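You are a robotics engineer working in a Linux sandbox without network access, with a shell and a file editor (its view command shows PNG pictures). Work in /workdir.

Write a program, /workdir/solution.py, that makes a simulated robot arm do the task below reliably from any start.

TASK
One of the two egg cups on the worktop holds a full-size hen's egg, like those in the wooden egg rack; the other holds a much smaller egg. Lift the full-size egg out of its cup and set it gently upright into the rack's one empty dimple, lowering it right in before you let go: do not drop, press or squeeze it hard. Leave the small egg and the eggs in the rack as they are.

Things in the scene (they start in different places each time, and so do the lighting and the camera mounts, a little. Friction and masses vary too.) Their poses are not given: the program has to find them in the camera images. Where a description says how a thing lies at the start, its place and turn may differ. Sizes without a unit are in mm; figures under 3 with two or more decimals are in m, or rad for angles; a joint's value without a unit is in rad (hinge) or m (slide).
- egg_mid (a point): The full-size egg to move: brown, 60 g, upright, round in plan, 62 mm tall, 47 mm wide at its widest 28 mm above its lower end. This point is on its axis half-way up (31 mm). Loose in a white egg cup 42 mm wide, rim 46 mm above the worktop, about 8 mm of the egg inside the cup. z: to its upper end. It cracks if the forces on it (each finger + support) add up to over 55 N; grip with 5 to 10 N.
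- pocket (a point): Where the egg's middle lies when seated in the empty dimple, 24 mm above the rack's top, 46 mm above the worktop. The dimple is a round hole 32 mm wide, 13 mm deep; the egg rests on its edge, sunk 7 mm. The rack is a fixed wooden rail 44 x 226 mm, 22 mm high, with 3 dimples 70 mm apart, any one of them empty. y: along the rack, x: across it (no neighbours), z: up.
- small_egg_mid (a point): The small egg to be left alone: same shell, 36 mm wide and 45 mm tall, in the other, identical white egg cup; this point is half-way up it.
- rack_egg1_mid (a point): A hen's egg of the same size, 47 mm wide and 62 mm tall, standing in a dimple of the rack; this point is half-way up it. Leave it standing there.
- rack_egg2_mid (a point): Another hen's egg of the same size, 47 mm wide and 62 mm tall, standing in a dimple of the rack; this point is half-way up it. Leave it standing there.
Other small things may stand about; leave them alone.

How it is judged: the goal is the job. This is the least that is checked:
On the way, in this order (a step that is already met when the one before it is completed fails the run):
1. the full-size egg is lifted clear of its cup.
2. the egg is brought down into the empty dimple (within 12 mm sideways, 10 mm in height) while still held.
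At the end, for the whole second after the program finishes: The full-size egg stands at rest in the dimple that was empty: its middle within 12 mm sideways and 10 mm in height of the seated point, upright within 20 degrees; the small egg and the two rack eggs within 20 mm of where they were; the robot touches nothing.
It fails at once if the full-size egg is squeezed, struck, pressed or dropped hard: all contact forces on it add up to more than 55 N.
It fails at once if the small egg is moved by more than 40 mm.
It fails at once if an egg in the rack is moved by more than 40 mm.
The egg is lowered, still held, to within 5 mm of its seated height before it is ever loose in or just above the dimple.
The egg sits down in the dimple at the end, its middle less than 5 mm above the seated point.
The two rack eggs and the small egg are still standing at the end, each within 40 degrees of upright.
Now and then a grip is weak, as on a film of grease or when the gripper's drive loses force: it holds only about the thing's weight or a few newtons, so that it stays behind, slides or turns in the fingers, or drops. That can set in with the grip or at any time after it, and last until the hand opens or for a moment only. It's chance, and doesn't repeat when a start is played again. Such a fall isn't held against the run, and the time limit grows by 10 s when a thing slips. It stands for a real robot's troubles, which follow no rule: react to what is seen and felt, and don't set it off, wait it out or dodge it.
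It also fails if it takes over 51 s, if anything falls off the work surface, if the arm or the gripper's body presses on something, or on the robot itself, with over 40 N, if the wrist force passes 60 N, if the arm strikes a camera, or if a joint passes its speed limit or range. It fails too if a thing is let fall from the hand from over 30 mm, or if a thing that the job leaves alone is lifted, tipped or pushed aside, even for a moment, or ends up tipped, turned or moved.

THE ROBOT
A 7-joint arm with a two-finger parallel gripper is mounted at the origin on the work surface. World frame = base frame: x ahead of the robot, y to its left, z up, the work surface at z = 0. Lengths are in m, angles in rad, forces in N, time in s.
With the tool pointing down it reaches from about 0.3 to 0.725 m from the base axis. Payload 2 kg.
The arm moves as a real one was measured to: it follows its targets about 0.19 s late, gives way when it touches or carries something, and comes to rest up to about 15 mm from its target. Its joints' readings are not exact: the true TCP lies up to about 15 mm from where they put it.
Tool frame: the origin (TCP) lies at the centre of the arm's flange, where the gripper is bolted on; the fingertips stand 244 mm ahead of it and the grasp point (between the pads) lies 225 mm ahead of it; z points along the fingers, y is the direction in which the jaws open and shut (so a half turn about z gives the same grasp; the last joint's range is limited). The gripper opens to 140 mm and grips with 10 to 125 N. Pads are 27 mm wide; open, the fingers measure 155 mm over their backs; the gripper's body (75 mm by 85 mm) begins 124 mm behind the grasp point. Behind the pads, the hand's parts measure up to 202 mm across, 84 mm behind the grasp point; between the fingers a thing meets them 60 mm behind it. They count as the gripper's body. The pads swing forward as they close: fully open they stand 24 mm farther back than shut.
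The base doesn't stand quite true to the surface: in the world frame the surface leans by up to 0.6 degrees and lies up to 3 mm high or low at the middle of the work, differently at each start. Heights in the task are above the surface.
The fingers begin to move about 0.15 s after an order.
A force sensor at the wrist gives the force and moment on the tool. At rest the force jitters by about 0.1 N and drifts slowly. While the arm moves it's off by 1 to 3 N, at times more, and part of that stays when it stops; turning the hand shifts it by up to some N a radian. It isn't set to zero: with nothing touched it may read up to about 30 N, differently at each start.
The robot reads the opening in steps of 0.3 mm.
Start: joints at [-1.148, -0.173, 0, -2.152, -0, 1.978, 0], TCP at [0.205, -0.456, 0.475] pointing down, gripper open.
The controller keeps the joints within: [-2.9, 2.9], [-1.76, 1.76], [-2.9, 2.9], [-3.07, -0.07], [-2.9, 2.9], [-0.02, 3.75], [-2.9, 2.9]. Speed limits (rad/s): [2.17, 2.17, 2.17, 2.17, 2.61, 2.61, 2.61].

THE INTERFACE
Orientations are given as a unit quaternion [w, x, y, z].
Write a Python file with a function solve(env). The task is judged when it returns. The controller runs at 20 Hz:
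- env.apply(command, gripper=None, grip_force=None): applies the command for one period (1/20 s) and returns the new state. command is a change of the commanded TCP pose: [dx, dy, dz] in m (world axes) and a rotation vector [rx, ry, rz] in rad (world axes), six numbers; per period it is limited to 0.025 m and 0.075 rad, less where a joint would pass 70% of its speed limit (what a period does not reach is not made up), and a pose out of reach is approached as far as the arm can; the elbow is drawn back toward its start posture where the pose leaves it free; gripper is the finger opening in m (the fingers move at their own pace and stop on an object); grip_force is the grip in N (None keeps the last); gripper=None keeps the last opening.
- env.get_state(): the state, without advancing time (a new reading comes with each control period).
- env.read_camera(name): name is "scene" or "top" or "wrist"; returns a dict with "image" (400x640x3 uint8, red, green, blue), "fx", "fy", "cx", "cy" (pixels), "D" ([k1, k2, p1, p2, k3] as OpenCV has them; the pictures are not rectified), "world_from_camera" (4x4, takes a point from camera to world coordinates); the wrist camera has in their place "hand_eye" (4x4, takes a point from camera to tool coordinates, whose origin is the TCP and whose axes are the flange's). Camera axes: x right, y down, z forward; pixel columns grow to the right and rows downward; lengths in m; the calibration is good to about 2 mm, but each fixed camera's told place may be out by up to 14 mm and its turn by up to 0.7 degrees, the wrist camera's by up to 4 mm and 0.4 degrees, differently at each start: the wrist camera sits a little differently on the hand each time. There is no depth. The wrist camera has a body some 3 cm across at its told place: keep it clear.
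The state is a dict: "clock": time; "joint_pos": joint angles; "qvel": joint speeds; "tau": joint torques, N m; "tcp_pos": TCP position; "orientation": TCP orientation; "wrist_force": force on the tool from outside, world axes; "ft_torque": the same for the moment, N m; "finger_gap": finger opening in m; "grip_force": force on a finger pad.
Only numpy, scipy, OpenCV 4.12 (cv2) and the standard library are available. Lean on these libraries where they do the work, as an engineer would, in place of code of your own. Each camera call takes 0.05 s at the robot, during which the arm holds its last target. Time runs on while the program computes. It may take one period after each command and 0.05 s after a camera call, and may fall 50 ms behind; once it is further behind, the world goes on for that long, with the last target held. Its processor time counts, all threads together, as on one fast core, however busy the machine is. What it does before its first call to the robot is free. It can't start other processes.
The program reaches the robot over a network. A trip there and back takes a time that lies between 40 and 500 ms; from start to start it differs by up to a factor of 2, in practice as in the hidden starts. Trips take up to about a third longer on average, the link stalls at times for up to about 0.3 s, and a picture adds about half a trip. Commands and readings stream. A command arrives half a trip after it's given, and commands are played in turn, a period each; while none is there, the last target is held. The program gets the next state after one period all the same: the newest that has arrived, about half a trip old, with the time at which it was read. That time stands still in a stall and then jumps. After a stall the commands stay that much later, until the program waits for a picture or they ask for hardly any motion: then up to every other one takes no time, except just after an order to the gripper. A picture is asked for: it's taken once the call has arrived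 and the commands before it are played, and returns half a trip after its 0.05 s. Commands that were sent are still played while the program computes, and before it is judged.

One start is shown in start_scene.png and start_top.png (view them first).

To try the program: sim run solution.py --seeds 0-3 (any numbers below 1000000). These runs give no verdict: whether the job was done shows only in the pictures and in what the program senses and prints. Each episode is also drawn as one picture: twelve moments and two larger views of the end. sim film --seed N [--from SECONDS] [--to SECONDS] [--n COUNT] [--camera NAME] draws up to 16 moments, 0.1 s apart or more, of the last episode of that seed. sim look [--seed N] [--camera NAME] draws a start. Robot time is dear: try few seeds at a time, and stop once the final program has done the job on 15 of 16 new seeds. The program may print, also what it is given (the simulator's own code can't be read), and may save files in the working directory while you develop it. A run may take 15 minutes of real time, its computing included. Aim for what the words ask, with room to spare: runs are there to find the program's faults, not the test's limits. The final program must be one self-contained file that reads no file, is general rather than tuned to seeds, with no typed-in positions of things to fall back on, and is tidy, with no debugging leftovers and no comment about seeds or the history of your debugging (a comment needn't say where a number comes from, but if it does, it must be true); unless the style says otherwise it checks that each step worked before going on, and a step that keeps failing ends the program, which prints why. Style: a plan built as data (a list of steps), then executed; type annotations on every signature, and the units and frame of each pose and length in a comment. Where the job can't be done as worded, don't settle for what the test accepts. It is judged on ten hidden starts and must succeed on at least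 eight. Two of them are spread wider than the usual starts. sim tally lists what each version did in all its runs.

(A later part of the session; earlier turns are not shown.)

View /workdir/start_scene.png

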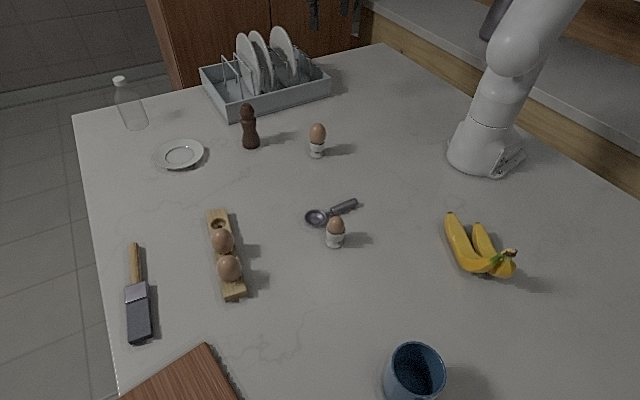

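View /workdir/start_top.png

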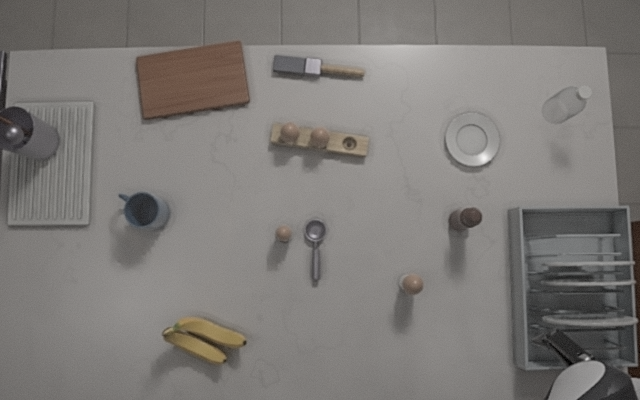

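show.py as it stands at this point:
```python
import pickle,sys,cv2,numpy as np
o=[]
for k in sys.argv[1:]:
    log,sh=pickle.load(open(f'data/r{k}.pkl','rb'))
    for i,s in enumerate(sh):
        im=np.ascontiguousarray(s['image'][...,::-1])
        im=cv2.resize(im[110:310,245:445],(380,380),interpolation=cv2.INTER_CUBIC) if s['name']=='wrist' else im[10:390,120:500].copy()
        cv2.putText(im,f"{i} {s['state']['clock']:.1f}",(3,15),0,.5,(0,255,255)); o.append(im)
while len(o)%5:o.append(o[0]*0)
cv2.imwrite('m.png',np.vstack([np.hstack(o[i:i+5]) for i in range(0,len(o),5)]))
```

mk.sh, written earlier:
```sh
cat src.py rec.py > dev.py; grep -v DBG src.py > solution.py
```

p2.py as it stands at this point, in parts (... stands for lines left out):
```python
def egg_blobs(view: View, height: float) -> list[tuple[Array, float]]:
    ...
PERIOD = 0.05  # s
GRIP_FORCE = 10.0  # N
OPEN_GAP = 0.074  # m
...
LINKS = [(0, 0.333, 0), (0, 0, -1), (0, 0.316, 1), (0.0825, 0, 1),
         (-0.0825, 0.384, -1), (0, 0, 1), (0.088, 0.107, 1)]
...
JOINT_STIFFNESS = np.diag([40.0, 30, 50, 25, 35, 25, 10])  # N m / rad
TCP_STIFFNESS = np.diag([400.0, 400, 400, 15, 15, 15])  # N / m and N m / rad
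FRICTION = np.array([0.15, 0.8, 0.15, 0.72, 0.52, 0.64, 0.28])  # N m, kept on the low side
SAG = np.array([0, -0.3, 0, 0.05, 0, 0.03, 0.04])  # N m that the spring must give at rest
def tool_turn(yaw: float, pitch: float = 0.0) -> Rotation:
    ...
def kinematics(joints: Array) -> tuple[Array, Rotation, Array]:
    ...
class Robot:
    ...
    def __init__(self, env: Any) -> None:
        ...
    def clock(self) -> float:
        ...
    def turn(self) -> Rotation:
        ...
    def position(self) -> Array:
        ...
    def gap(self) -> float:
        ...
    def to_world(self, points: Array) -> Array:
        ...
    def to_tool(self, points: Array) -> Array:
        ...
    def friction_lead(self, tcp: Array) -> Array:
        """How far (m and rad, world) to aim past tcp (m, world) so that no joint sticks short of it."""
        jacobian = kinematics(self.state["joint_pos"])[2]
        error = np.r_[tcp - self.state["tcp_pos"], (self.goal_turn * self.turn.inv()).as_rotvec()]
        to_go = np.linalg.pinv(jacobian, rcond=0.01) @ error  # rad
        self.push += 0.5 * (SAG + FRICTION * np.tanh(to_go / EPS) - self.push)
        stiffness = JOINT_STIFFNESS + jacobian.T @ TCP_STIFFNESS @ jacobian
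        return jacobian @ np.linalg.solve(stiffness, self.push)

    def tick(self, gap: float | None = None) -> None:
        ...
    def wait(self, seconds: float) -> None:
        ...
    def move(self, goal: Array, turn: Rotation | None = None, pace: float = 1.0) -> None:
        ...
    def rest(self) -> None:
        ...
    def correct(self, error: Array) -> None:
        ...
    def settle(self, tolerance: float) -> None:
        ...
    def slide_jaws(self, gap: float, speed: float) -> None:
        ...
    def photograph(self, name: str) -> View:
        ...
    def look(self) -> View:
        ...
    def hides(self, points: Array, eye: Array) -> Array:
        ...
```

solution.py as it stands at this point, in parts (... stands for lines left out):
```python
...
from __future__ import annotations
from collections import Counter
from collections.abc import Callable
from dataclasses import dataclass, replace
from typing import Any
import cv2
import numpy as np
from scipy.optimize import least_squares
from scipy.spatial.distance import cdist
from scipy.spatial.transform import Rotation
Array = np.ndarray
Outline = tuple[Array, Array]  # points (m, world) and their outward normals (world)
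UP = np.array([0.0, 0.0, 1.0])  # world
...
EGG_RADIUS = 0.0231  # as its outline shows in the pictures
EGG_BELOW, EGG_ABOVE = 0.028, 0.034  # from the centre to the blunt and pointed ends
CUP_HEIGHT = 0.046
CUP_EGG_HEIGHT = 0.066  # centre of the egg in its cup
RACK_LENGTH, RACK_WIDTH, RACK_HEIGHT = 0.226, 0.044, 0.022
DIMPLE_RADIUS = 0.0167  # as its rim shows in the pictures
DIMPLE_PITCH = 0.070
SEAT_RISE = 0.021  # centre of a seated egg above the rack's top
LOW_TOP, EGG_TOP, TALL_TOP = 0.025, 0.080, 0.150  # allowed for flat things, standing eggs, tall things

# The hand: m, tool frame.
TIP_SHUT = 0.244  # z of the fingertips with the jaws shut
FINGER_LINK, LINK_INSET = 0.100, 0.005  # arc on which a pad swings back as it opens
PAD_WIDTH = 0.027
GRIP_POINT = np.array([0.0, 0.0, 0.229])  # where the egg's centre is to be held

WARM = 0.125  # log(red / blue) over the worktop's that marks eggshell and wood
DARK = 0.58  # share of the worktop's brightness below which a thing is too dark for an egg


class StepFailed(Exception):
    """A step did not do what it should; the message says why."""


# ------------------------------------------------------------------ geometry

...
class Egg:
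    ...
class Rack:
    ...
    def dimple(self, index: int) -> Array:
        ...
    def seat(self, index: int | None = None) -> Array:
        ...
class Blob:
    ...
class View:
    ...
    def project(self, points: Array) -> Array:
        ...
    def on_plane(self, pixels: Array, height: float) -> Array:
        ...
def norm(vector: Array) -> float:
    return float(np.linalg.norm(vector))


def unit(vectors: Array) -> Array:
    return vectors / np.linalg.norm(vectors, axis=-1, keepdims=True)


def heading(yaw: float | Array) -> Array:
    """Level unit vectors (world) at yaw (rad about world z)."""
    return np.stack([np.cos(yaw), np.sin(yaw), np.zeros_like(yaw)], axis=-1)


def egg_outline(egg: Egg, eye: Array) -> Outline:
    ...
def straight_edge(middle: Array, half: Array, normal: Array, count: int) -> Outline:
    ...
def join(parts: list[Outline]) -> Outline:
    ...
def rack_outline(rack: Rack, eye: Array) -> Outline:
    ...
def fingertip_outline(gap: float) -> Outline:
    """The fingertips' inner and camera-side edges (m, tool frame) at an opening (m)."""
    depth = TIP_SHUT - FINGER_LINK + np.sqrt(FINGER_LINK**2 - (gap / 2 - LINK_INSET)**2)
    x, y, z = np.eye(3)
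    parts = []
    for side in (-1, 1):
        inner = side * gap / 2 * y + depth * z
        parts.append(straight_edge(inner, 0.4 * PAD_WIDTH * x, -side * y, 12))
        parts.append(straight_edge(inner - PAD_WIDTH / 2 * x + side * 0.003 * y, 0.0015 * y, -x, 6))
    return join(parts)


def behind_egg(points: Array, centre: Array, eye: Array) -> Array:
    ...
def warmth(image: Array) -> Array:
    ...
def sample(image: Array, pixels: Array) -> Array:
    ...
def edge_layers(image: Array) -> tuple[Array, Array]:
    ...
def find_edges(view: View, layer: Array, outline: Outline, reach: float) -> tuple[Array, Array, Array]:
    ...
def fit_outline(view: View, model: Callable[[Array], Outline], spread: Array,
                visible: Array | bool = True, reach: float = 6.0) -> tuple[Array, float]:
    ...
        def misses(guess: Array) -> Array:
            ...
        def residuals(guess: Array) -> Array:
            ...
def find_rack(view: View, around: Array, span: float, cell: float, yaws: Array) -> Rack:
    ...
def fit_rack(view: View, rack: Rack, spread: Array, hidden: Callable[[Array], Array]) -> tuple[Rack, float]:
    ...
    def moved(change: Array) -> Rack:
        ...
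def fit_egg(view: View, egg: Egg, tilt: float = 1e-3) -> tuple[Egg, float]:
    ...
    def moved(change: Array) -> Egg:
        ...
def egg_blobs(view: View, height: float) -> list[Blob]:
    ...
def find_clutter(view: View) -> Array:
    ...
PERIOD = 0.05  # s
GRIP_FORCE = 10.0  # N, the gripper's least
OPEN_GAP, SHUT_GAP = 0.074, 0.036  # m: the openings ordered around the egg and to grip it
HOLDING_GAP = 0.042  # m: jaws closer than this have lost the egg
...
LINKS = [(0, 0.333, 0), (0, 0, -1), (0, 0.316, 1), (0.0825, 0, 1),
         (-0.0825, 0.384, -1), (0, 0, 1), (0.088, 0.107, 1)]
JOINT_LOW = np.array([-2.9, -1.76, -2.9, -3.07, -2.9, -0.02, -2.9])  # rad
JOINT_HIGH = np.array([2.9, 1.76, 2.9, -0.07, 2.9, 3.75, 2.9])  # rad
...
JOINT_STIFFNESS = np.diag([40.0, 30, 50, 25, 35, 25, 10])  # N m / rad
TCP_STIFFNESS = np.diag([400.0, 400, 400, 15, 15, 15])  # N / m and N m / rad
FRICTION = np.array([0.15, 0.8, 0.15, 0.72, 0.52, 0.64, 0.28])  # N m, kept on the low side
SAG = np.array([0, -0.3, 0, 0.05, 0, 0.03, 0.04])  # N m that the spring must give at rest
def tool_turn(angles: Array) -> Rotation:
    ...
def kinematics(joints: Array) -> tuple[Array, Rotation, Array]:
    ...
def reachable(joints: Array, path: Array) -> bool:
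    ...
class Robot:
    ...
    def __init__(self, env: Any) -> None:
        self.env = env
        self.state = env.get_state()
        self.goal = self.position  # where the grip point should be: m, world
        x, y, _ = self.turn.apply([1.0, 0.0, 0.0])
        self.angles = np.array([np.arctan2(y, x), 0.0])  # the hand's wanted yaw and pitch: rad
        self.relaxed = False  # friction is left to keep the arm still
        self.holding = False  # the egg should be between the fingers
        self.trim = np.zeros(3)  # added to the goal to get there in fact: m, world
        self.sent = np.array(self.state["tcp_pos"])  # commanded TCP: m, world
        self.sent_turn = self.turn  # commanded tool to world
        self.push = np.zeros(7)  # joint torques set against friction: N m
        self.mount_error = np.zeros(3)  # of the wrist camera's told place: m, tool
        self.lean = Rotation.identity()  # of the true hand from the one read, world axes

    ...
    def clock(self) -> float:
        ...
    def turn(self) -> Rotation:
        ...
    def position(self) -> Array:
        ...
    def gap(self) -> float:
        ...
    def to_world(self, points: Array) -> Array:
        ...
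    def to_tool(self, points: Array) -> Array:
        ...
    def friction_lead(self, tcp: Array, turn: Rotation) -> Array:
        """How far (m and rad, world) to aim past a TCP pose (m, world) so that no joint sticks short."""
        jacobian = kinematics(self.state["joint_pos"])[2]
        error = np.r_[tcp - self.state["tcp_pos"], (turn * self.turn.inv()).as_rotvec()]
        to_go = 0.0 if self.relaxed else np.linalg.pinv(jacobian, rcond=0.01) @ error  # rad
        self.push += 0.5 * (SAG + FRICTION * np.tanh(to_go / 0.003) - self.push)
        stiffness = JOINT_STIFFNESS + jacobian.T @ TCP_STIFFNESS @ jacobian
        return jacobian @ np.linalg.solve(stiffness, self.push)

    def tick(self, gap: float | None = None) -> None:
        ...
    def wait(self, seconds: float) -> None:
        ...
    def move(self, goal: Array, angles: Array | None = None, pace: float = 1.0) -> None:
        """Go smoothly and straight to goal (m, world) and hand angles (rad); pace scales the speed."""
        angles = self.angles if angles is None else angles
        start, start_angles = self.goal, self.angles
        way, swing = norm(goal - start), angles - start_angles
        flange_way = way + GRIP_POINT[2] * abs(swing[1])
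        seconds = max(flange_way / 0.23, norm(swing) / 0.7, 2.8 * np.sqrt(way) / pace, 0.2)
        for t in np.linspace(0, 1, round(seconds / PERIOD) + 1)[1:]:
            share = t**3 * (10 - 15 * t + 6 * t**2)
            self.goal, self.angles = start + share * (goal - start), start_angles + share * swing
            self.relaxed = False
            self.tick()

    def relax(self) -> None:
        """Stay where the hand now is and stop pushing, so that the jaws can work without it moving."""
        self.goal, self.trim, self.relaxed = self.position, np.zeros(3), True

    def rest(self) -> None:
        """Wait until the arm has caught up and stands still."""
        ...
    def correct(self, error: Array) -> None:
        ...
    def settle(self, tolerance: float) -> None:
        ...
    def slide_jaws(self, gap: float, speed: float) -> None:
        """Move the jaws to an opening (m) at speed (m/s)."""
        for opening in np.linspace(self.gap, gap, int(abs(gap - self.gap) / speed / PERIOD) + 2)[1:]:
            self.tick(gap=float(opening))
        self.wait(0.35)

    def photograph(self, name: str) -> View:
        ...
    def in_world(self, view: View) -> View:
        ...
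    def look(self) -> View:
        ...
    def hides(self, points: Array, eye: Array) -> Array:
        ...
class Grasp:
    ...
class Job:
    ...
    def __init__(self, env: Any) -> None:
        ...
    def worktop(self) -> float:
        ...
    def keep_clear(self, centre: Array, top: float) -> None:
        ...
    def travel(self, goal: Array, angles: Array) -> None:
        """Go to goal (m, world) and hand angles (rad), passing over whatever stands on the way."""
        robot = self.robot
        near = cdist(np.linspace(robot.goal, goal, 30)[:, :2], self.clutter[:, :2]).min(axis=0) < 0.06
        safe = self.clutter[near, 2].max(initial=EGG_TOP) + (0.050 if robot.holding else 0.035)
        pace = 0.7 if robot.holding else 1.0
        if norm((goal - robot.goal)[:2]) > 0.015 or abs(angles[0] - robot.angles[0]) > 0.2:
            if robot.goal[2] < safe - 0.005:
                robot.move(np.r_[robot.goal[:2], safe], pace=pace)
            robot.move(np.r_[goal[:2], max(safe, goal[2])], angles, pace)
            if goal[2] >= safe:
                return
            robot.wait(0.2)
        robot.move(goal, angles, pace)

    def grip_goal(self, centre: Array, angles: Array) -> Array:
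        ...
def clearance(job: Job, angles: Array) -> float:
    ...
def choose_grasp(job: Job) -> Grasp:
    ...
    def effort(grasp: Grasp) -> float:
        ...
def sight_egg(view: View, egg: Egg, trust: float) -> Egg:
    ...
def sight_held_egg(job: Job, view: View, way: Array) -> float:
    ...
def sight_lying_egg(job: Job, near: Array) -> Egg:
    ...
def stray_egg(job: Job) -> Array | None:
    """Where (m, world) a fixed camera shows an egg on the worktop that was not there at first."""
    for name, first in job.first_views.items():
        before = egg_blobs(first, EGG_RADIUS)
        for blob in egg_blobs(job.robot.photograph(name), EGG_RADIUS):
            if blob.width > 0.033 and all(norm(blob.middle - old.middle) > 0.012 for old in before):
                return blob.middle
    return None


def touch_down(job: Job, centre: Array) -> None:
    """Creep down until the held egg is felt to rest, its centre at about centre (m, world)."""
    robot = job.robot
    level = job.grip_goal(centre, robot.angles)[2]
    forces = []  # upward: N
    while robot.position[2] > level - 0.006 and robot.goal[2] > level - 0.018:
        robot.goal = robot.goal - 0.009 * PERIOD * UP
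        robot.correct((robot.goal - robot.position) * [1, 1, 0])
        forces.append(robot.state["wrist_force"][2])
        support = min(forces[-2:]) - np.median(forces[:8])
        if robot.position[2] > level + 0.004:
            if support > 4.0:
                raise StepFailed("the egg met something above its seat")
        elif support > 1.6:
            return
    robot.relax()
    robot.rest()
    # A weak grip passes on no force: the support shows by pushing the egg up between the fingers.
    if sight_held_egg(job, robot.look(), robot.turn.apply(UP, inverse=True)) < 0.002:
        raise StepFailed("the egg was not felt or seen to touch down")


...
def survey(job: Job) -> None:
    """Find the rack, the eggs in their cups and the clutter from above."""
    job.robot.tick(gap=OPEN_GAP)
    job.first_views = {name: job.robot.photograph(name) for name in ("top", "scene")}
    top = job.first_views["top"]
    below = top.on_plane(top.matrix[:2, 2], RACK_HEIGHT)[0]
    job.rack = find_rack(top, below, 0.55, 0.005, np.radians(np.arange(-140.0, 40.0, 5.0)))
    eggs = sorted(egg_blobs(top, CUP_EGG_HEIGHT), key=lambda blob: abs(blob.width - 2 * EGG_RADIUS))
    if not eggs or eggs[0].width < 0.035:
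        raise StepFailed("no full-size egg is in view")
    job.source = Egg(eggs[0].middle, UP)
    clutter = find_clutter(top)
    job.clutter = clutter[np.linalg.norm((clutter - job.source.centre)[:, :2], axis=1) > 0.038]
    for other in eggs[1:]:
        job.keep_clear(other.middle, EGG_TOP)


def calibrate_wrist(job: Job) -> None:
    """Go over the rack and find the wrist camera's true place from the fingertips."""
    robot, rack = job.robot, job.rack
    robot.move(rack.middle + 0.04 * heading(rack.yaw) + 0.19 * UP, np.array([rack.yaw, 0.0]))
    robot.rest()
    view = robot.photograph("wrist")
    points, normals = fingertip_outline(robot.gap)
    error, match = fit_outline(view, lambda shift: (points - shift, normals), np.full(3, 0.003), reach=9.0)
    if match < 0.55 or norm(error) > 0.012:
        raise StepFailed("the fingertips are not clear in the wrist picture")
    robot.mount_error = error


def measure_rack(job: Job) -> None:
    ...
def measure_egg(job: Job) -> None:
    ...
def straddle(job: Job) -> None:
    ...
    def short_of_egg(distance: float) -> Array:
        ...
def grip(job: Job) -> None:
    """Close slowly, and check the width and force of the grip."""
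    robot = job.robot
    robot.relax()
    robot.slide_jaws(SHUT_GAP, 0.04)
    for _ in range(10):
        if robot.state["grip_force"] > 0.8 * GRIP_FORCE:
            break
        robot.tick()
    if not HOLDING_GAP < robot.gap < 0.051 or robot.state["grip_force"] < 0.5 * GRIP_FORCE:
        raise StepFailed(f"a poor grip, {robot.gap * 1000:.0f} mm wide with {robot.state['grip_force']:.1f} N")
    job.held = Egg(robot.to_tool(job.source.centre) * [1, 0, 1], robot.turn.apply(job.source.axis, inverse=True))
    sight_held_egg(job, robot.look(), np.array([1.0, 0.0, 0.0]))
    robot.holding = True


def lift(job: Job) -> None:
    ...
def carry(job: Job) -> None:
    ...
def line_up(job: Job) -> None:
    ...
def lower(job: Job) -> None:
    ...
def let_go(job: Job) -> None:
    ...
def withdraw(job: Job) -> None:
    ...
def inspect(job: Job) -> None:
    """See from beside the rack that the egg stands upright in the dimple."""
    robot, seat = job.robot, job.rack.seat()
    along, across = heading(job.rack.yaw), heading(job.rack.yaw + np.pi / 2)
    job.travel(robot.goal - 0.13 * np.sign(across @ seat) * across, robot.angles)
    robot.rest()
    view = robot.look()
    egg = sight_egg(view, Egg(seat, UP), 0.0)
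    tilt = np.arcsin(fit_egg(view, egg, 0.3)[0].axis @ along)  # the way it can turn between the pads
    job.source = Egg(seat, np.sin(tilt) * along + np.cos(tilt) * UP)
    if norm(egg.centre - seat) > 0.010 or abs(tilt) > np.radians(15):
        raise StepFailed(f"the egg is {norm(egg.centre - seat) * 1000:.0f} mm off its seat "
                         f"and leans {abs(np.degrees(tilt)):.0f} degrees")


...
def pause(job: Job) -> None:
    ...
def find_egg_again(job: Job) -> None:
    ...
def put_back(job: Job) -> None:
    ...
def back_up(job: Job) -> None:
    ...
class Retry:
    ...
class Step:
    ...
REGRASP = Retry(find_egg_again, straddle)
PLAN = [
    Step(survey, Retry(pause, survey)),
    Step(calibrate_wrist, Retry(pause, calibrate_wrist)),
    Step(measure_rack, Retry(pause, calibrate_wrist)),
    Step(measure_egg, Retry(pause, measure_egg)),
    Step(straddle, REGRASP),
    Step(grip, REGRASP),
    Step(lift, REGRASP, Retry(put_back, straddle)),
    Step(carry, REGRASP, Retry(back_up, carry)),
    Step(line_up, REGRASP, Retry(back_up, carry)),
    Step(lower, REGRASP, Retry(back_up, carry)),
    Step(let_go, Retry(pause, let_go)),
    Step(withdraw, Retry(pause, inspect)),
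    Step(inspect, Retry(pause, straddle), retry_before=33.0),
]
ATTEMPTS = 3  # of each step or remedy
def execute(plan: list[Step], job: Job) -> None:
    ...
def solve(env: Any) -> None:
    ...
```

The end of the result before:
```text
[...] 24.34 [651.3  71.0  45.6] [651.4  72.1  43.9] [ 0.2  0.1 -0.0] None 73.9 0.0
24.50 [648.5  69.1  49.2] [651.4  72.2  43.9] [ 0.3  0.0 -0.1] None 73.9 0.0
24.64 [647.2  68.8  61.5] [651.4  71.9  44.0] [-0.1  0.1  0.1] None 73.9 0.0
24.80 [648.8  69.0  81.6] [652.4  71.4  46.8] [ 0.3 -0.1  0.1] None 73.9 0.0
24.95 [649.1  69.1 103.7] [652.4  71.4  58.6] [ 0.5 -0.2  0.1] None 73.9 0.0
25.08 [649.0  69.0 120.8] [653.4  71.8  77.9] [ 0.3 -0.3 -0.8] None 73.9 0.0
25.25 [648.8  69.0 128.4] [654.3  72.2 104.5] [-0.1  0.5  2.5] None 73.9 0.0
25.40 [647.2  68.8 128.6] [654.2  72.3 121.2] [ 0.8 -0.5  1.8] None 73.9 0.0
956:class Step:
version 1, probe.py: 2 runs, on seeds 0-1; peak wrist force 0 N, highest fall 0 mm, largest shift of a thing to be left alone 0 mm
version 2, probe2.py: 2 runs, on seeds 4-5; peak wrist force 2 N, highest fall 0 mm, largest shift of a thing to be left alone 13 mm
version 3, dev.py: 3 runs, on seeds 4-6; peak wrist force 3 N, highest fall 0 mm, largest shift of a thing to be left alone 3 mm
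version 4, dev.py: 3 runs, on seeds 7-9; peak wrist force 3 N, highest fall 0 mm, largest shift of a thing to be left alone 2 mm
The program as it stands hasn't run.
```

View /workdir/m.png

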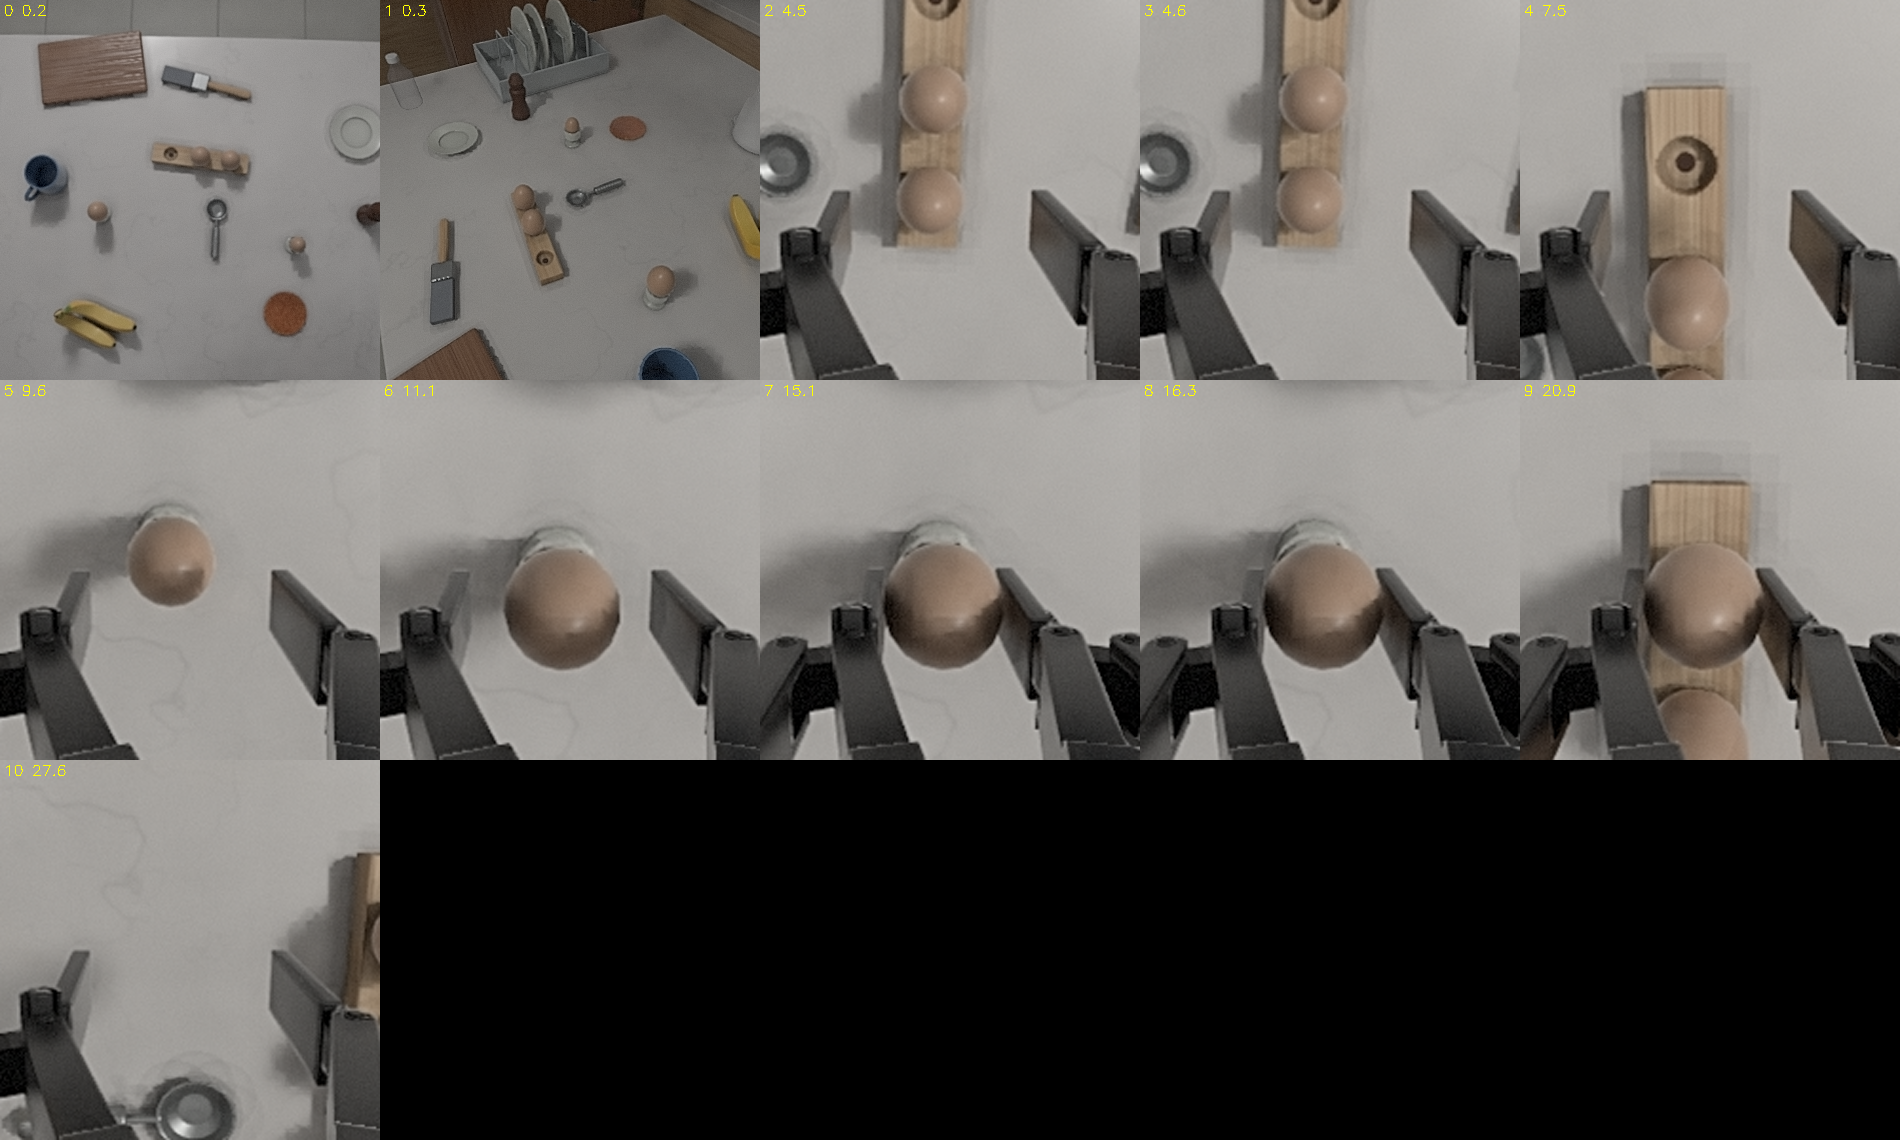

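```bash
cd /workdir; cat > ed.py <<'E'
s=open('src.py').read()
def rep(a,b,n=1):
    global s
    assert s.count(a)==n,(a,s.count(a)); s=s.replace(a,b)
def between(a,b,new):
    global s
    i=s.index(a); j=s.index(b,i); s=s[:i]+new+s[j:]
def save():
    open('src.py','w').write(s); import os; os.system('sh mk.sh')
E
python3 - <<'E'
from ed import *
rep("self.relaxed = False  # friction is left to keep the arm still","self.frozen = False  # the push against friction is kept as it is")
rep("to_go = 0.0 if self.relaxed else np","to_go = np")
rep("        self.push += 0.5","        if not self.frozen:\n            self.push += 0.5")
rep("            self.relaxed = False\n","")
rep("        for t in np.linspace(0, 1, round","        self.frozen = False\n        for t in np.linspace(0, 1, round")
between("    def relax(","    def rest(",'''    def ease_off(self) -> None:
        """Stay at the present height, without pressing on what is below."""
        self.goal, self.frozen = np.r_[self.goal[:2], self.position[2]], True

''')
rep('''    robot.relax()
    robot.slide_jaws(SHUT''','''    robot.slide_jaws(SHUT''')
rep("robot.relax()","robot.ease_off()",2)
rep('''at speed (m/s)."""
''','''at speed (m/s), with the hand kept still."""
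        self.frozen = True
''')
rep("inner = side * gap / 2 * y","inner = side * (gap + GAP_EXCESS) / 2 * y")
rep("PAD_WIDTH = 0.027\n","PAD_WIDTH = 0.027\nGAP_EXCESS = 0.001  # by which the pads look farther apart than the opening reads\n")
rep("0.0, 0.0, 0.229]","0.0, 0.0, 0.228]")
between("    eggs = sorted(egg_blobs(top","def calibrate_wrist",'''    eggs = egg_blobs(top, CUP_EGG_HEIGHT)
    full_size = [blob for blob in eggs if blob.width > FULL_SIZE]
    if not full_size:
        raise StepFailed("no full-size egg is in view")
    from_side = egg_blobs(job.first_views["scene"], CUP_EGG_HEIGHT)

    def doubt(blob: Blob) -> float:
        confirmed = any(norm(blob.middle - other.middle) < 0.045 for other in from_side)
        return abs(blob.width - 2 * EGG_RADIUS) + (0.0 if confirmed else 0.005)

    egg = min(full_size, key=doubt)
    print("DBG",[np.r_[b.middle[:2],b.width,doubt(b)]*1e3 for b in eggs])
    job.source = Egg(egg.middle, UP)

    # Where the rack and the eggs are, their known heights replace the guessed ones.
    clutter = find_clutter(top)
    rail = straight_edge(job.rack.middle, RACK_LENGTH / 2 * heading(job.rack.yaw), UP, 20)[0]
    clutter[level_distance(clutter, rail) < 0.04, 2] = LOW_TOP
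    job.clutter = clutter[level_distance(clutter, egg.middle) > 0.038]
    for other in eggs:
        if other is not egg:
            job.keep_clear(other.middle, EGG_TOP)


''')
rep("    # Where the rack and the eggs are, their known heights replace the guessed ones.\n","")
rep("< 0.04, 2] = LOW_TOP","< 0.04, 2] = LOW_TOP  # however dark, the rack is low")
rep("blob.width > 0.033","blob.width > FULL_SIZE")
rep("too dark for an egg\n","too dark for an egg\nFULL_SIZE = 0.035  # m: a full-size egg's patch of colour is wider than this, the small one's is not\n")
rep("def heading(",'''def level_distance(points: Array, others: Array) -> Array:
    """Distance in plan (m) from each of points to the nearest of others (both m, world)."""
    return cdist(points[:, :2], np.atleast_2d(others)[:, :2]).min(axis=1)


def heading(''')
rep("cdist(np.linspace(robot.goal, goal, 30)[:, :2], self.clutter[:, :2]).min(axis=0)","level_distance(self.clutter, np.linspace(robot.goal, goal, 30))")
rep("robot.goal - 0.13 * np.sign(across @ seat) * across","robot.goal + 0.05 * along - 0.14 * np.sign(across @ seat) * across")
rep("along, across = heading(job.rack.yaw), heading(job.rack.yaw + np.pi / 2)\n    job.travel","along, across = heading(robot.angles[0]), heading(robot.angles[0] + np.pi / 2)\n    job.travel")
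save()
E
cat > run.sh <<'E'
sim run ${2:-dev.py} --seeds $1 > last.txt; cat last.txt >> all.txt; grep -v -e 'DBG ==' -e 'DBG sight' -e 'DBG Grasp' last.txt | cut -c1-220 | sed 's/peaks (.*limit)//'
E
sh run.sh 10-15; sim tally | tail -2
```

```text
seed 10: ran (28.24 s, 0.63 s of it while the program computed)
  : {'wrist_N': 2.17, 'joint_speed': 0.5}
  printed:
    DBG [array([436.56, 184.05,  29.98,  16.22]), array([ 531.68, -178.04,   40.89,    5.31])]
    DBG mount [-1.89 -2.58  0.3 ] 0.9733497756435102
    DBG rack 0.725821877185663 0.8461952891711588 [647.02  10.73  44.56] [647.13  18.2   42.42] -1 -1 [ 2.29  0.01 -0.  ]
    DBG at [-0.52 -0.29 -0.81]
    DBG held -0.07126563837896277 [ -0.59  -0.   227.26] 10.403290539979935
    DBG held -0.21002386054968097 [ -0.59  -0.   227.05] 10.360659062862396
    DBG held 0.7660504093672823 [ -0.59  -0.   227.82] 10.351459980010986
    DBG lineup 0.83508122857336 [-0.08 -1.93 -0.  ]
    DBG touch [-0.33 -0.75  1.36] 1.638281150810439
    DBG inspect [ 2.5   1.15 -0.  ] 2.4619438060898187
    26.8 s: the egg stands in the rack.
    key 81994
seed 11: ran (30.32 s, 0.57 s of it while the program computed)
  : {'wrist_N': 3.11, 'joint_speed': 0.49}
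  printed:
    DBG [array([350.03, 219.32,  41.45,   4.75]), array([ 415.39, -130.07,   30.58,   20.62])]
    DBG mount [-2.55  1.64  0.79] 0.8927370776053873
    DBG rack 0.6810228686264518 0.6192309826364621 [532.93 -20.42  43.41] [529.61 -16.24  42.84] 1 1 [ 1.44  0.98 -0.  ]
    DBG at [-0.06 -0.4  -1.13]
    DBG held -0.41074560211315575 [ -0.45   0.   227.47] 10.388186126947403
    DBG held 1.6986862680198254 [ -0.44  -0.   229.17] 10.382179766893387
    DBG held -2.777478832180629 [ -0.43   0.01 226.39] 10.37597581744194
    DBG lineup 0.4513939073848333 [-0.44  0.39  0.  ]
    DBG touch [ 1.01 -0.11 -0.83] 1.8241408293288117
    DBG inspect [-0.07 -0.33  0.  ] 2.2263075344096634
    28.9 s: the egg stands in the rack.
    key 68894
seed 12: ran (28.38 s, 0.74 s of it while the program computed)
  : {'wrist_N': 2.56, 'joint_speed': 0.48}
  printed:
    DBG [array([467.93, -37.92,  30.34,  15.86]), array([581.28, 116.01,  41.04,  10.16])]
    DBG mount [ 0.89 -0.45  3.56] 0.9706194064442557
    DBG rack 0.7568358521621612 0.8337216582690796 [677.74  30.6   49.78] [674.47  34.29  49.91] 1 1 [ 1.36  1.04 -0.  ]
    DBG at [-0.38 -0.44 -1.33]
    DBG held -0.39545858984390014 [ -0.6    0.   227.42] 10.481772869825363
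    DBG held -0.5030136149951373 [ -0.6   -0.   226.92] 10.479387044906616
    DBG held 0.7679652568138456 [ -0.61  -0.   227.69] 10.477043241262436
    DBG lineup 0.6220982245568623 [-0.   -0.49 -0.  ]
    DBG touch [ 0.65  0.14 -2.93] 1.8548016438102088
    DBG inspect [-1.89  0.94  0.  ] -0.9313210607549093
    27.0 s: the egg stands in the rack.
    key 89959
seed 13: ran (31.43 s, 0.62 s of it while the program computed)
  : {'wrist_N': 3.12, 'joint_speed': 0.45}
  printed:
    DBG [array([455.31, 135.2 ,  28.22,  17.98]), array([ 482.15, -144.15,   39.29,    6.91])]
    DBG mount [-0.05  2.35  2.96] 0.9596033211065524
    DBG rack 0.7197498627388683 0.6767756446939414 [568.13 161.28  47.59] [564.33 165.83  46.13] 0 0 [ 1.5   1.19 -0.  ]
    DBG at [-0.48  0.12 -1.47]
    DBG held -0.37353084353929666 [ -0.2    0.   227.43] 10.434141755104065
    DBG held -1.0776378797631407 [ -0.2   -0.   226.36] 10.431552976369858
    DBG held -1.7489920223995337 [ -0.2    0.01 224.61] 10.428995937108994
    DBG lineup 0.619018505843031 [ 0.31 -1.25  0.01]
    DBG touch [0.11 0.01 1.  ] 1.6507752051045337
    DBG inspect [-0.07  1.16  0.  ] 2.5256732832028406
    30.0 s: the egg stands in the rack.
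    key 40562
seed 14: ran (29.38 s, 0.66 s of it while the program computed)
  : {'wrist_N': 3.39, 'joint_speed': 0.4}
  printed:
    DBG [array([ 456.5 , -113.95,   42.11,    4.09]), array([502.  , 127.15,  31.55,  14.65])]
    DBG mount [-1.86  0.84  1.57] 0.9791144135615615
    DBG rack 0.7306937858064345 0.8264935377051017 [589.7  108.85  44.67] [588.22 116.09  44.29] -1 -1 [ 2.29  0.48 -0.  ]
    DBG at [-0.34 -0.39 -1.41]
    DBG held 0.04746780070498747 [ -0.27   0.   226.72] 10.427843928337097
    DBG held -0.020248972216474984 [ -0.27  -0.   226.7 ] 10.421813428401947
    DBG held -0.48930793838334047 [ -0.27   0.   226.21] 10.415077954530716
    DBG lineup 0.7565280408051831 [ 0.72 -1.41 -0.  ]
    DBG touch [-0.34 -0.42  1.55] 1.7084591778763825
    DBG inspect [-0.22  0.94  0.  ] 0.643017163069345
    28.0 s: the egg stands in the rack.
    key 51468
seed 15: ran (29.88 s, 0.71 s of it while the program computed)
  : {'wrist_N': 2.47, 'joint_speed': 0.48}
  printed:
    DBG [array([459.21, 172.09,  30.13,  16.07]), array([ 456.63, -405.3 ,   24.51,   26.69]), array([535.16,  42.76,  38.69,   7.51])]
    DBG mount [-0.26 -3.68  3.02] 0.9541266089104476
    DBG rack 0.7294530442628702 0.8081772331881865 [657.17 167.99  46.51] [654.9  172.05  46.68] 0 0 [ 1.28  0.7  -0.  ]
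    DBG at [-0.44 -0.44 -1.18]
    DBG held -0.5819971076955323 [ -0.96   0.   227.45] 10.546081513166428
    DBG held -0.7149374747057076 [ -0.95  -0.   226.74] 10.542769432067871
    DBG held -0.6918030402938865 [ -0.95   0.   226.04] 10.542657226324081
    DBG lineup 0.7167409999108941 [-0.29  0.25  0.01]
    DBG touch [-0.06  0.13 -0.39] 1.6362907822848936
    DBG inspect [-1.01  1.42 -0.  ] 0.7112313189494688
    28.4 s: the egg stands in the rack.
    key 46304
seed 10 drawn, picture: /workdir/pics/film_16_10.png
seed 11 drawn, picture: /workdir/pics/film_16_11.png
seed 12 drawn, picture: /workdir/pics/film_16_12.png
seed 13 drawn, picture: /workdir/pics/film_16_13.png
seed 14 drawn, picture: /workdir/pics/film_16_14.png
seed 15 drawn, picture: /workdir/pics/film_16_15.png
6 run
version 5, dev.py: 6 runs, on seeds 10-15; peak wrist force 3 N, highest fall 0 mm, largest shift of a thing to be left alone 0 mm
The program as it stands hasn't run.
```

```bash
cd /workdir; python3 show.py 68894; cat > inj.py <<'E'

_job=[None]; _init=Job.__init__
def _i(s,env): _init(s,env); _job[0]=s
Job.__init__=_i
_ap=_Rec.apply; _n=[0]
def _apply(s,c,gripper=None,grip_force=None):
    j=_job[0]; r=j.robot
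    if _n[0]==0 and r.holding and (WHEN): _n[0]=1; print('INJECT',r.clock,r.position)
    if 0<_n[0]<6:
        gripper=0.052 if _n[0]<5 else SHUT_GAP; grip_force=10; _n[0]+=1
    return _ap(s,c,gripper,grip_force)
_Rec.apply=_apply
E
cat > mki.sh <<'E'
(cat dev.py; sed 's/WHEN/r.position[2]>j.source.centre[2]+.001/' inj.py) > inj_lift.py
(cat dev.py; sed 's/WHEN/norm((r.position-j.source.centre)[:2])>.025/' inj.py) > inj_carry.py
(cat dev.py; sed 's/WHEN/norm(r.position-j.rack.seat())<.024/' inj.py) > inj_dimple.py
E
sh mki.sh; sed -i "s/grep -v -e 'DBG ==' -e 'DBG sight' -e 'DBG Grasp'/grep -v -E \"\${3:-DBG (==|sight|Grasp)}\"/" run.sh; F='DBG (mount|rack|at|\[)'; sh run.sh 16 inj_lift.py "$F"; sh run.sh 17 inj_dimple.py "$F"; sh run.sh 13-14 inj_carry.py "$F"
```

View /workdir/m.png

```text
seed 16: stopped at 51.00 s: out of time (51.0 s, 1.14 s of it while the program computed)
  : {'wrist_N': 3.99, 'joint_speed': 0.5}
  printed:
    DBG == 0.0 survey
    DBG == 0.4 calibrate_wrist
    DBG == 3.5 measure_rack
    DBG == 5.5 measure_egg
    DBG sight 0.8163017385103669 [-0.28  0.18 -5.82] [454.96 -68.99  72.9 ]
    DBG == 7.5 straddle
    DBG Grasp(pick=array([-1.64, -0.  ]), place=array([-1.64,  0.  ]), hold=array([0.  , 0.  , 0.23]))
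    DBG sight 0.8138266017791563 [ 0.27 -0.15 -1.92] [454.48 -67.52  72.9 ]
    DBG == 11.1 grip
    DBG sight 0.6583535565909115 [-0.49  1.38  2.27] [455.04 -67.51  71.56]
    DBG held -0.5968908505949501 [ -0.48   0.   227.5 ] 10.410641133785248
    DBG == 12.6 lift
    INJECT 13.2167 [ 0.46 -0.07  0.07]
    DBG sight 0.6838821633508098 [ -1.22   0.88 -12.66] [457.25 -67.19  86.68]
    DBG held 15.00848806904315 [ -0.41   0.04 242.51] 12.193180339600076
    14.0 s: lift failed: the egg slides in the fingers.
    DBG == 14.0 put_back
    DBG touch [ 2.29  0.22 -0.23] 1.9006888118386982
    DBG sight 0.7637065117878935 [ 2.03 -1.48 -3.27] [454.72 -67.49  71.56]
    DBG == 17.9 straddle
    DBG Grasp(pick=array([-1.64, -0.  ]), place=array([-1.64,  0.  ]), hold=array([0.  , 0.  , 0.23]))
    DBG sight 0.7443021072943394 [0.16 0.98 0.76] [456.62 -68.18  71.56]
    DBG == 21.9 grip
    DBG sight 0.6805278581822205 [-1.2   1.21  1.99] [456.29 -67.24  72.1 ]
    DBG held -0.463959040697301 [ -0.4  -0.  228.7] 10.727999322116375
    DBG == 23.4 lift
    DBG sight 0.5219064480384004 [-2.01  4.24  9.35] [459.95 -67.16  84.38]
    DBG held 4.16843965425177 [ -0.39   0.   232.87] 10.648962501436472
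    24.7 s: lift failed: the egg slides in the fingers.
    DBG == 24.7 put_back
    DBG touch [ 0.33  0.35 -4.24] 1.815356050071225
    DBG sight 0.7458457764074883 [ 0.53 -1.86 -4.11] [456.79 -67.27  72.09]
    DBG == 30.1 straddle
    DBG Grasp(pick=array([-1.64, -0.  ]), place=array([-1.64,  0.  ]), hold=array([0.  , 0.  , 0.23]))
    DBG sight 0.7470560991257554 [-0.06  0.86  0.35] [457.19 -68.13  72.09]
    DBG == 32.7 grip
    34.5 s: grip failed: a poor grip, 46 mm wide with 3.4 N.
    DBG == 34.5 find_egg_again
    DBG sight 0.7560806341420502 [-0.43 -1.51 -3.37] [457.13 -67.31  72.34]
    DBG == 38.0 straddle
    DBG Grasp(pick=array([-1.64, -0.  ]), place=array([-1.64,  0.  ]), hold=array([0.  , 0.  , 0.23]))
    DBG sight 0.7614360581805252 [0.01 0.8  0.34] [456.61 -68.    72.34]
    DBG == 40.7 grip
    DBG sight 0.6927219206490205 [-1.19  1.06  1.46] [456.86 -67.25  72.57]
    DBG held -0.489391183664344 [ -0.86   0.   227.89] 10.67638585343957
    DBG == 42.2 lift
    DBG sight 0.583098823745495 [-1.41  1.35  2.96] [458.73 -66.76  85.89]
    DBG held 1.6345125780864433 [ -0.85   0.   229.53] 10.59416837990284
    DBG == 43.5 carry
    DBG == 47.6 line_up
    DBG sight 0.6967851978103776 [-0.85 -0.5   1.1 ] [ 549.04 -171.85   67.35]
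    DBG held -2.090704240860695 [ -0.84   0.01 227.43] 10.592345092445612
    DBG lineup 0.6345711393491497 [0.3  0.97 0.01]
    DBG == 49.1 lower
    DBG touch [ 0.16  0.68 -0.08] 1.8347403943160518
    DBG == 50.8 let_go
    key 74398
seed 16 drawn, picture: /workdir/pics/film_17_16.png
1 run
seed 17: ran (28.74 s, 0.78 s of it while the program computed)
  : {'wrist_N': 15.46, 'joint_speed': 0.55}
  printed:
    DBG == 0.0 survey
    DBG == 0.3 calibrate_wrist
    DBG == 4.1 measure_rack
    DBG == 6.1 measure_egg
    DBG sight 0.8508287019756847 [ 0.06 -0.21 -5.91] [ 410.89 -164.81   69.23]
    DBG == 8.3 straddle
    DBG Grasp(pick=array([-1.64, -0.  ]), place=array([-1.64,  0.  ]), hold=array([0.  , 0.  , 0.23]))
    DBG sight 0.8294198826544459 [ 1.34  0.08 -2.11] [ 410.82 -163.7    69.23]
    DBG == 11.6 grip
    DBG sight 0.713003802430288 [-0.24  0.09 -0.43] [ 412.27 -163.44   67.75]
    DBG held -0.200676410006676 [ -0.47   0.   227.43] 10.46752005815506
    DBG == 13.0 lift
    DBG sight 0.7451401094508641 [-0.35 -0.22 -0.55] [ 414.2  -164.11   82.01]
    DBG held 0.06953075271789091 [ -0.47   0.   227.5 ] 10.463894605636597
    DBG == 14.3 carry
    INJECT 18.5333 [ 0.67 -0.2   0.07]
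    DBG == 18.8 line_up
    DBG sight 0.49054396493390257 [-0.28 -0.39  3.94] [ 667.46 -201.99   65.15]
    DBG held -4.614457171843987 [ -0.5   -0.01 222.89] 2.715218878408905
    DBG lineup 0.49629783560179624 [1.3  0.52 0.  ]
    21.5 s: line_up failed: the arm does not reach its goal.
    DBG == 21.5 back_up
    DBG == 22.4 carry
    DBG == 23.3 line_up
    DBG sight 0.45302580468186665 [-2.24  1.36 -3.09] [ 669.35 -202.74   69.77]
    DBG held 8.053777116710704 [ -0.48   0.05 230.94] 11.107519464567304
    DBG lineup 0.49796035869863803 [-1.01  0.14  0.01]
    25.6 s: line_up failed: the arm does not reach its goal.
    DBG == 25.6 back_up
    DBG == 26.4 carry
    DBG == 27.1 line_up
    DBG sight 0.44139799976039423 [-2.52  1.38  1.76] [ 668.06 -204.33   63.23]
    27.3 s: line_up failed: no full-size egg is where one was expected.
    Giving up, with no tries or time left: no full-size egg is where one was expected.
    key 96832
seed 17 drawn, picture: /workdir/pics/film_18_17.png
1 run
seed 13: stopped at 51.00 s: out of time (51.0 s, 0.94 s of it while the program computed)
  : {'wrist_N': 2.16, 'joint_speed': 0.69}
  printed:
    DBG == 0.0 survey
    DBG == 0.4 calibrate_wrist
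    DBG == 5.0 measure_rack
    DBG == 7.3 measure_egg
    DBG sight 0.7895182719763616 [ 0.05 -0.3  -6.6 ] [ 473.22 -161.57   69.16]
    DBG == 9.9 straddle
    DBG Grasp(pick=array([-1.67, -0.  ]), place=array([-1.67,  0.  ]), hold=array([0.  , 0.  , 0.23]))
    DBG sight 0.7882621437364248 [ 1.3  -0.23 -1.22] [ 473.18 -160.2    69.16]
    DBG == 13.3 grip
    DBG sight 0.6853185295990483 [-0.17  0.95  1.23] [ 474.63 -160.32   68.3 ]
    DBG held -0.5360653504094449 [ -0.41   0.   227.51] 10.407336205244064
    DBG == 15.0 lift
    DBG sight 0.7169704615528407 [-0.13 -0.75 -0.87] [ 476.96 -160.27   82.59]
    DBG held -1.2033941146930778 [ -0.4   -0.   226.31] 10.404477417469025
    DBG == 16.4 carry
    INJECT 18.05 [ 0.48 -0.14  0.13]
    18.7 s: carry failed: the egg slipped out of the fingers.
    DBG == 18.7 find_egg_again
    DBG lying [(Egg(centre=array([ 0.5 , -0.05, -0.04]), axis=array([-0.11, -0.99, -0.01])), np.float64(0.47633816451059885)), (Egg(centre=array([ 0.5 , -0.05,  0.01]), axis=array([0.09, 1.  , 0.  ])), np.float64(0.47352
    DBG == 24.0 straddle
    DBG Grasp(pick=array([-1.69, -1.1 ]), place=array([-1.67,  0.47]), hold=array([0.  , 0.  , 0.23]))
    DBG sight 0.7937865300768157 [-7.85  4.02 -2.48] [499.15 -47.2   26.26]
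    DBG == 31.5 grip
    DBG sight 0.6180418711225775 [ 1.03  2.43 -2.55] [491.05 -43.93  24.53]
    DBG held 0.032856160264039355 [  1.52   0.   233.09] 10.747311562299728
    DBG == 33.0 lift
    DBG sight 0.6209310116118856 [-1.12 -1.54  2.39] [491.95 -44.31  33.75]
    DBG held -0.6499100209233966 [  0.94  -0.   232.8 ] 10.744621306657791
    DBG == 34.5 carry
    DBG == 41.7 line_up
    DBG sight 0.6293249273505471 [0.55 0.47 0.53] [566.47 164.86  68.54]
    DBG held -0.07745720327929943 [  0.98  -0.   232.73] 10.72425663471222
    DBG lineup 0.5218475223080533 [1.53 0.75 0.01]
    DBG == 44.6 lower
    DBG sight 0.5019518007428929 [-0.73 -3.96 -3.2 ] [565.38 165.86  38.98]
    DBG held 0.7482796944578951 [  1.32  -0.   232.06] 10.770155042409897
    47.3 s: lower failed: the egg was not felt or seen to touch down.
    DBG == 47.3 back_up
    DBG == 48.0 carry
    DBG == 49.0 line_up
    DBG sight 0.5627584016989943 [0.13 1.59 0.51] [567.17 167.79  64.56]
    DBG held 1.1029848097254873 [  0.83   0.01 233.05] 10.726333111524582
    DBG lineup 0.5417135791501049 [-0.51 -0.4   0.  ]
    key 40562
seed 14: ran (30.67 s, 0.5 s of it while the program computed)
  : {'wrist_N': 1.47, 'joint_speed': 0.4}
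  printed:
    DBG == 0.0 survey
    DBG == 0.3 calibrate_wrist
    DBG == 4.4 measure_rack
    DBG == 6.6 measure_egg
    DBG sight 0.8341189211119542 [-0.45  0.73 -4.45] [ 459.55 -131.47   67.46]
    DBG == 9.2 straddle
    DBG Grasp(pick=array([-1.41, -0.  ]), place=array([-1.41,  0.  ]), hold=array([0.  , 0.  , 0.23]))
    DBG sight 0.7853990858095937 [ 0.76 -0.64  0.54] [ 458.83 -129.77   67.46]
    DBG == 12.0 grip
    DBG sight 0.7174572841894725 [-0.35  0.55  1.49] [ 459.33 -130.5    67.84]
    DBG held -0.13500079080972388 [ -0.43  -0.   226.69] 10.405857414007187
    DBG == 13.5 lift
    DBG sight 0.8168556495537512 [-0.23  0.    0.68] [ 461.64 -130.95   81.8 ]
    DBG held -0.36144167818489936 [ -0.43  -0.   226.33] 10.402054488658905
    DBG == 14.7 carry
    INJECT 16.4833 [ 0.47 -0.11  0.13]
    17.1 s: carry failed: the egg slipped out of the fingers.
    DBG == 17.1 find_egg_again
    DBG sight 0.37125930380489847 [  2.13  -9.07 -24.37] [588.28 115.83  44.46]
    The egg is not below the hand; searching the worktop.
    24.4 s: find_egg_again failed: the egg is not to be seen lying free within reach.
    DBG == 24.4 find_egg_again
    27.4 s: find_egg_again failed: the egg is not to be seen lying free within reach.
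    DBG == 27.4 find_egg_again
    29.3 s: find_egg_again failed: the egg is not to be seen lying free within reach.
    Giving up, with no tries or time left: the egg is not to be seen lying free within reach.
    key 51468
seed 13 drawn, picture: /workdir/pics/film_20_13.png
seed 14 drawn, picture: /workdir/pics/film_20_14.png
2 run
```

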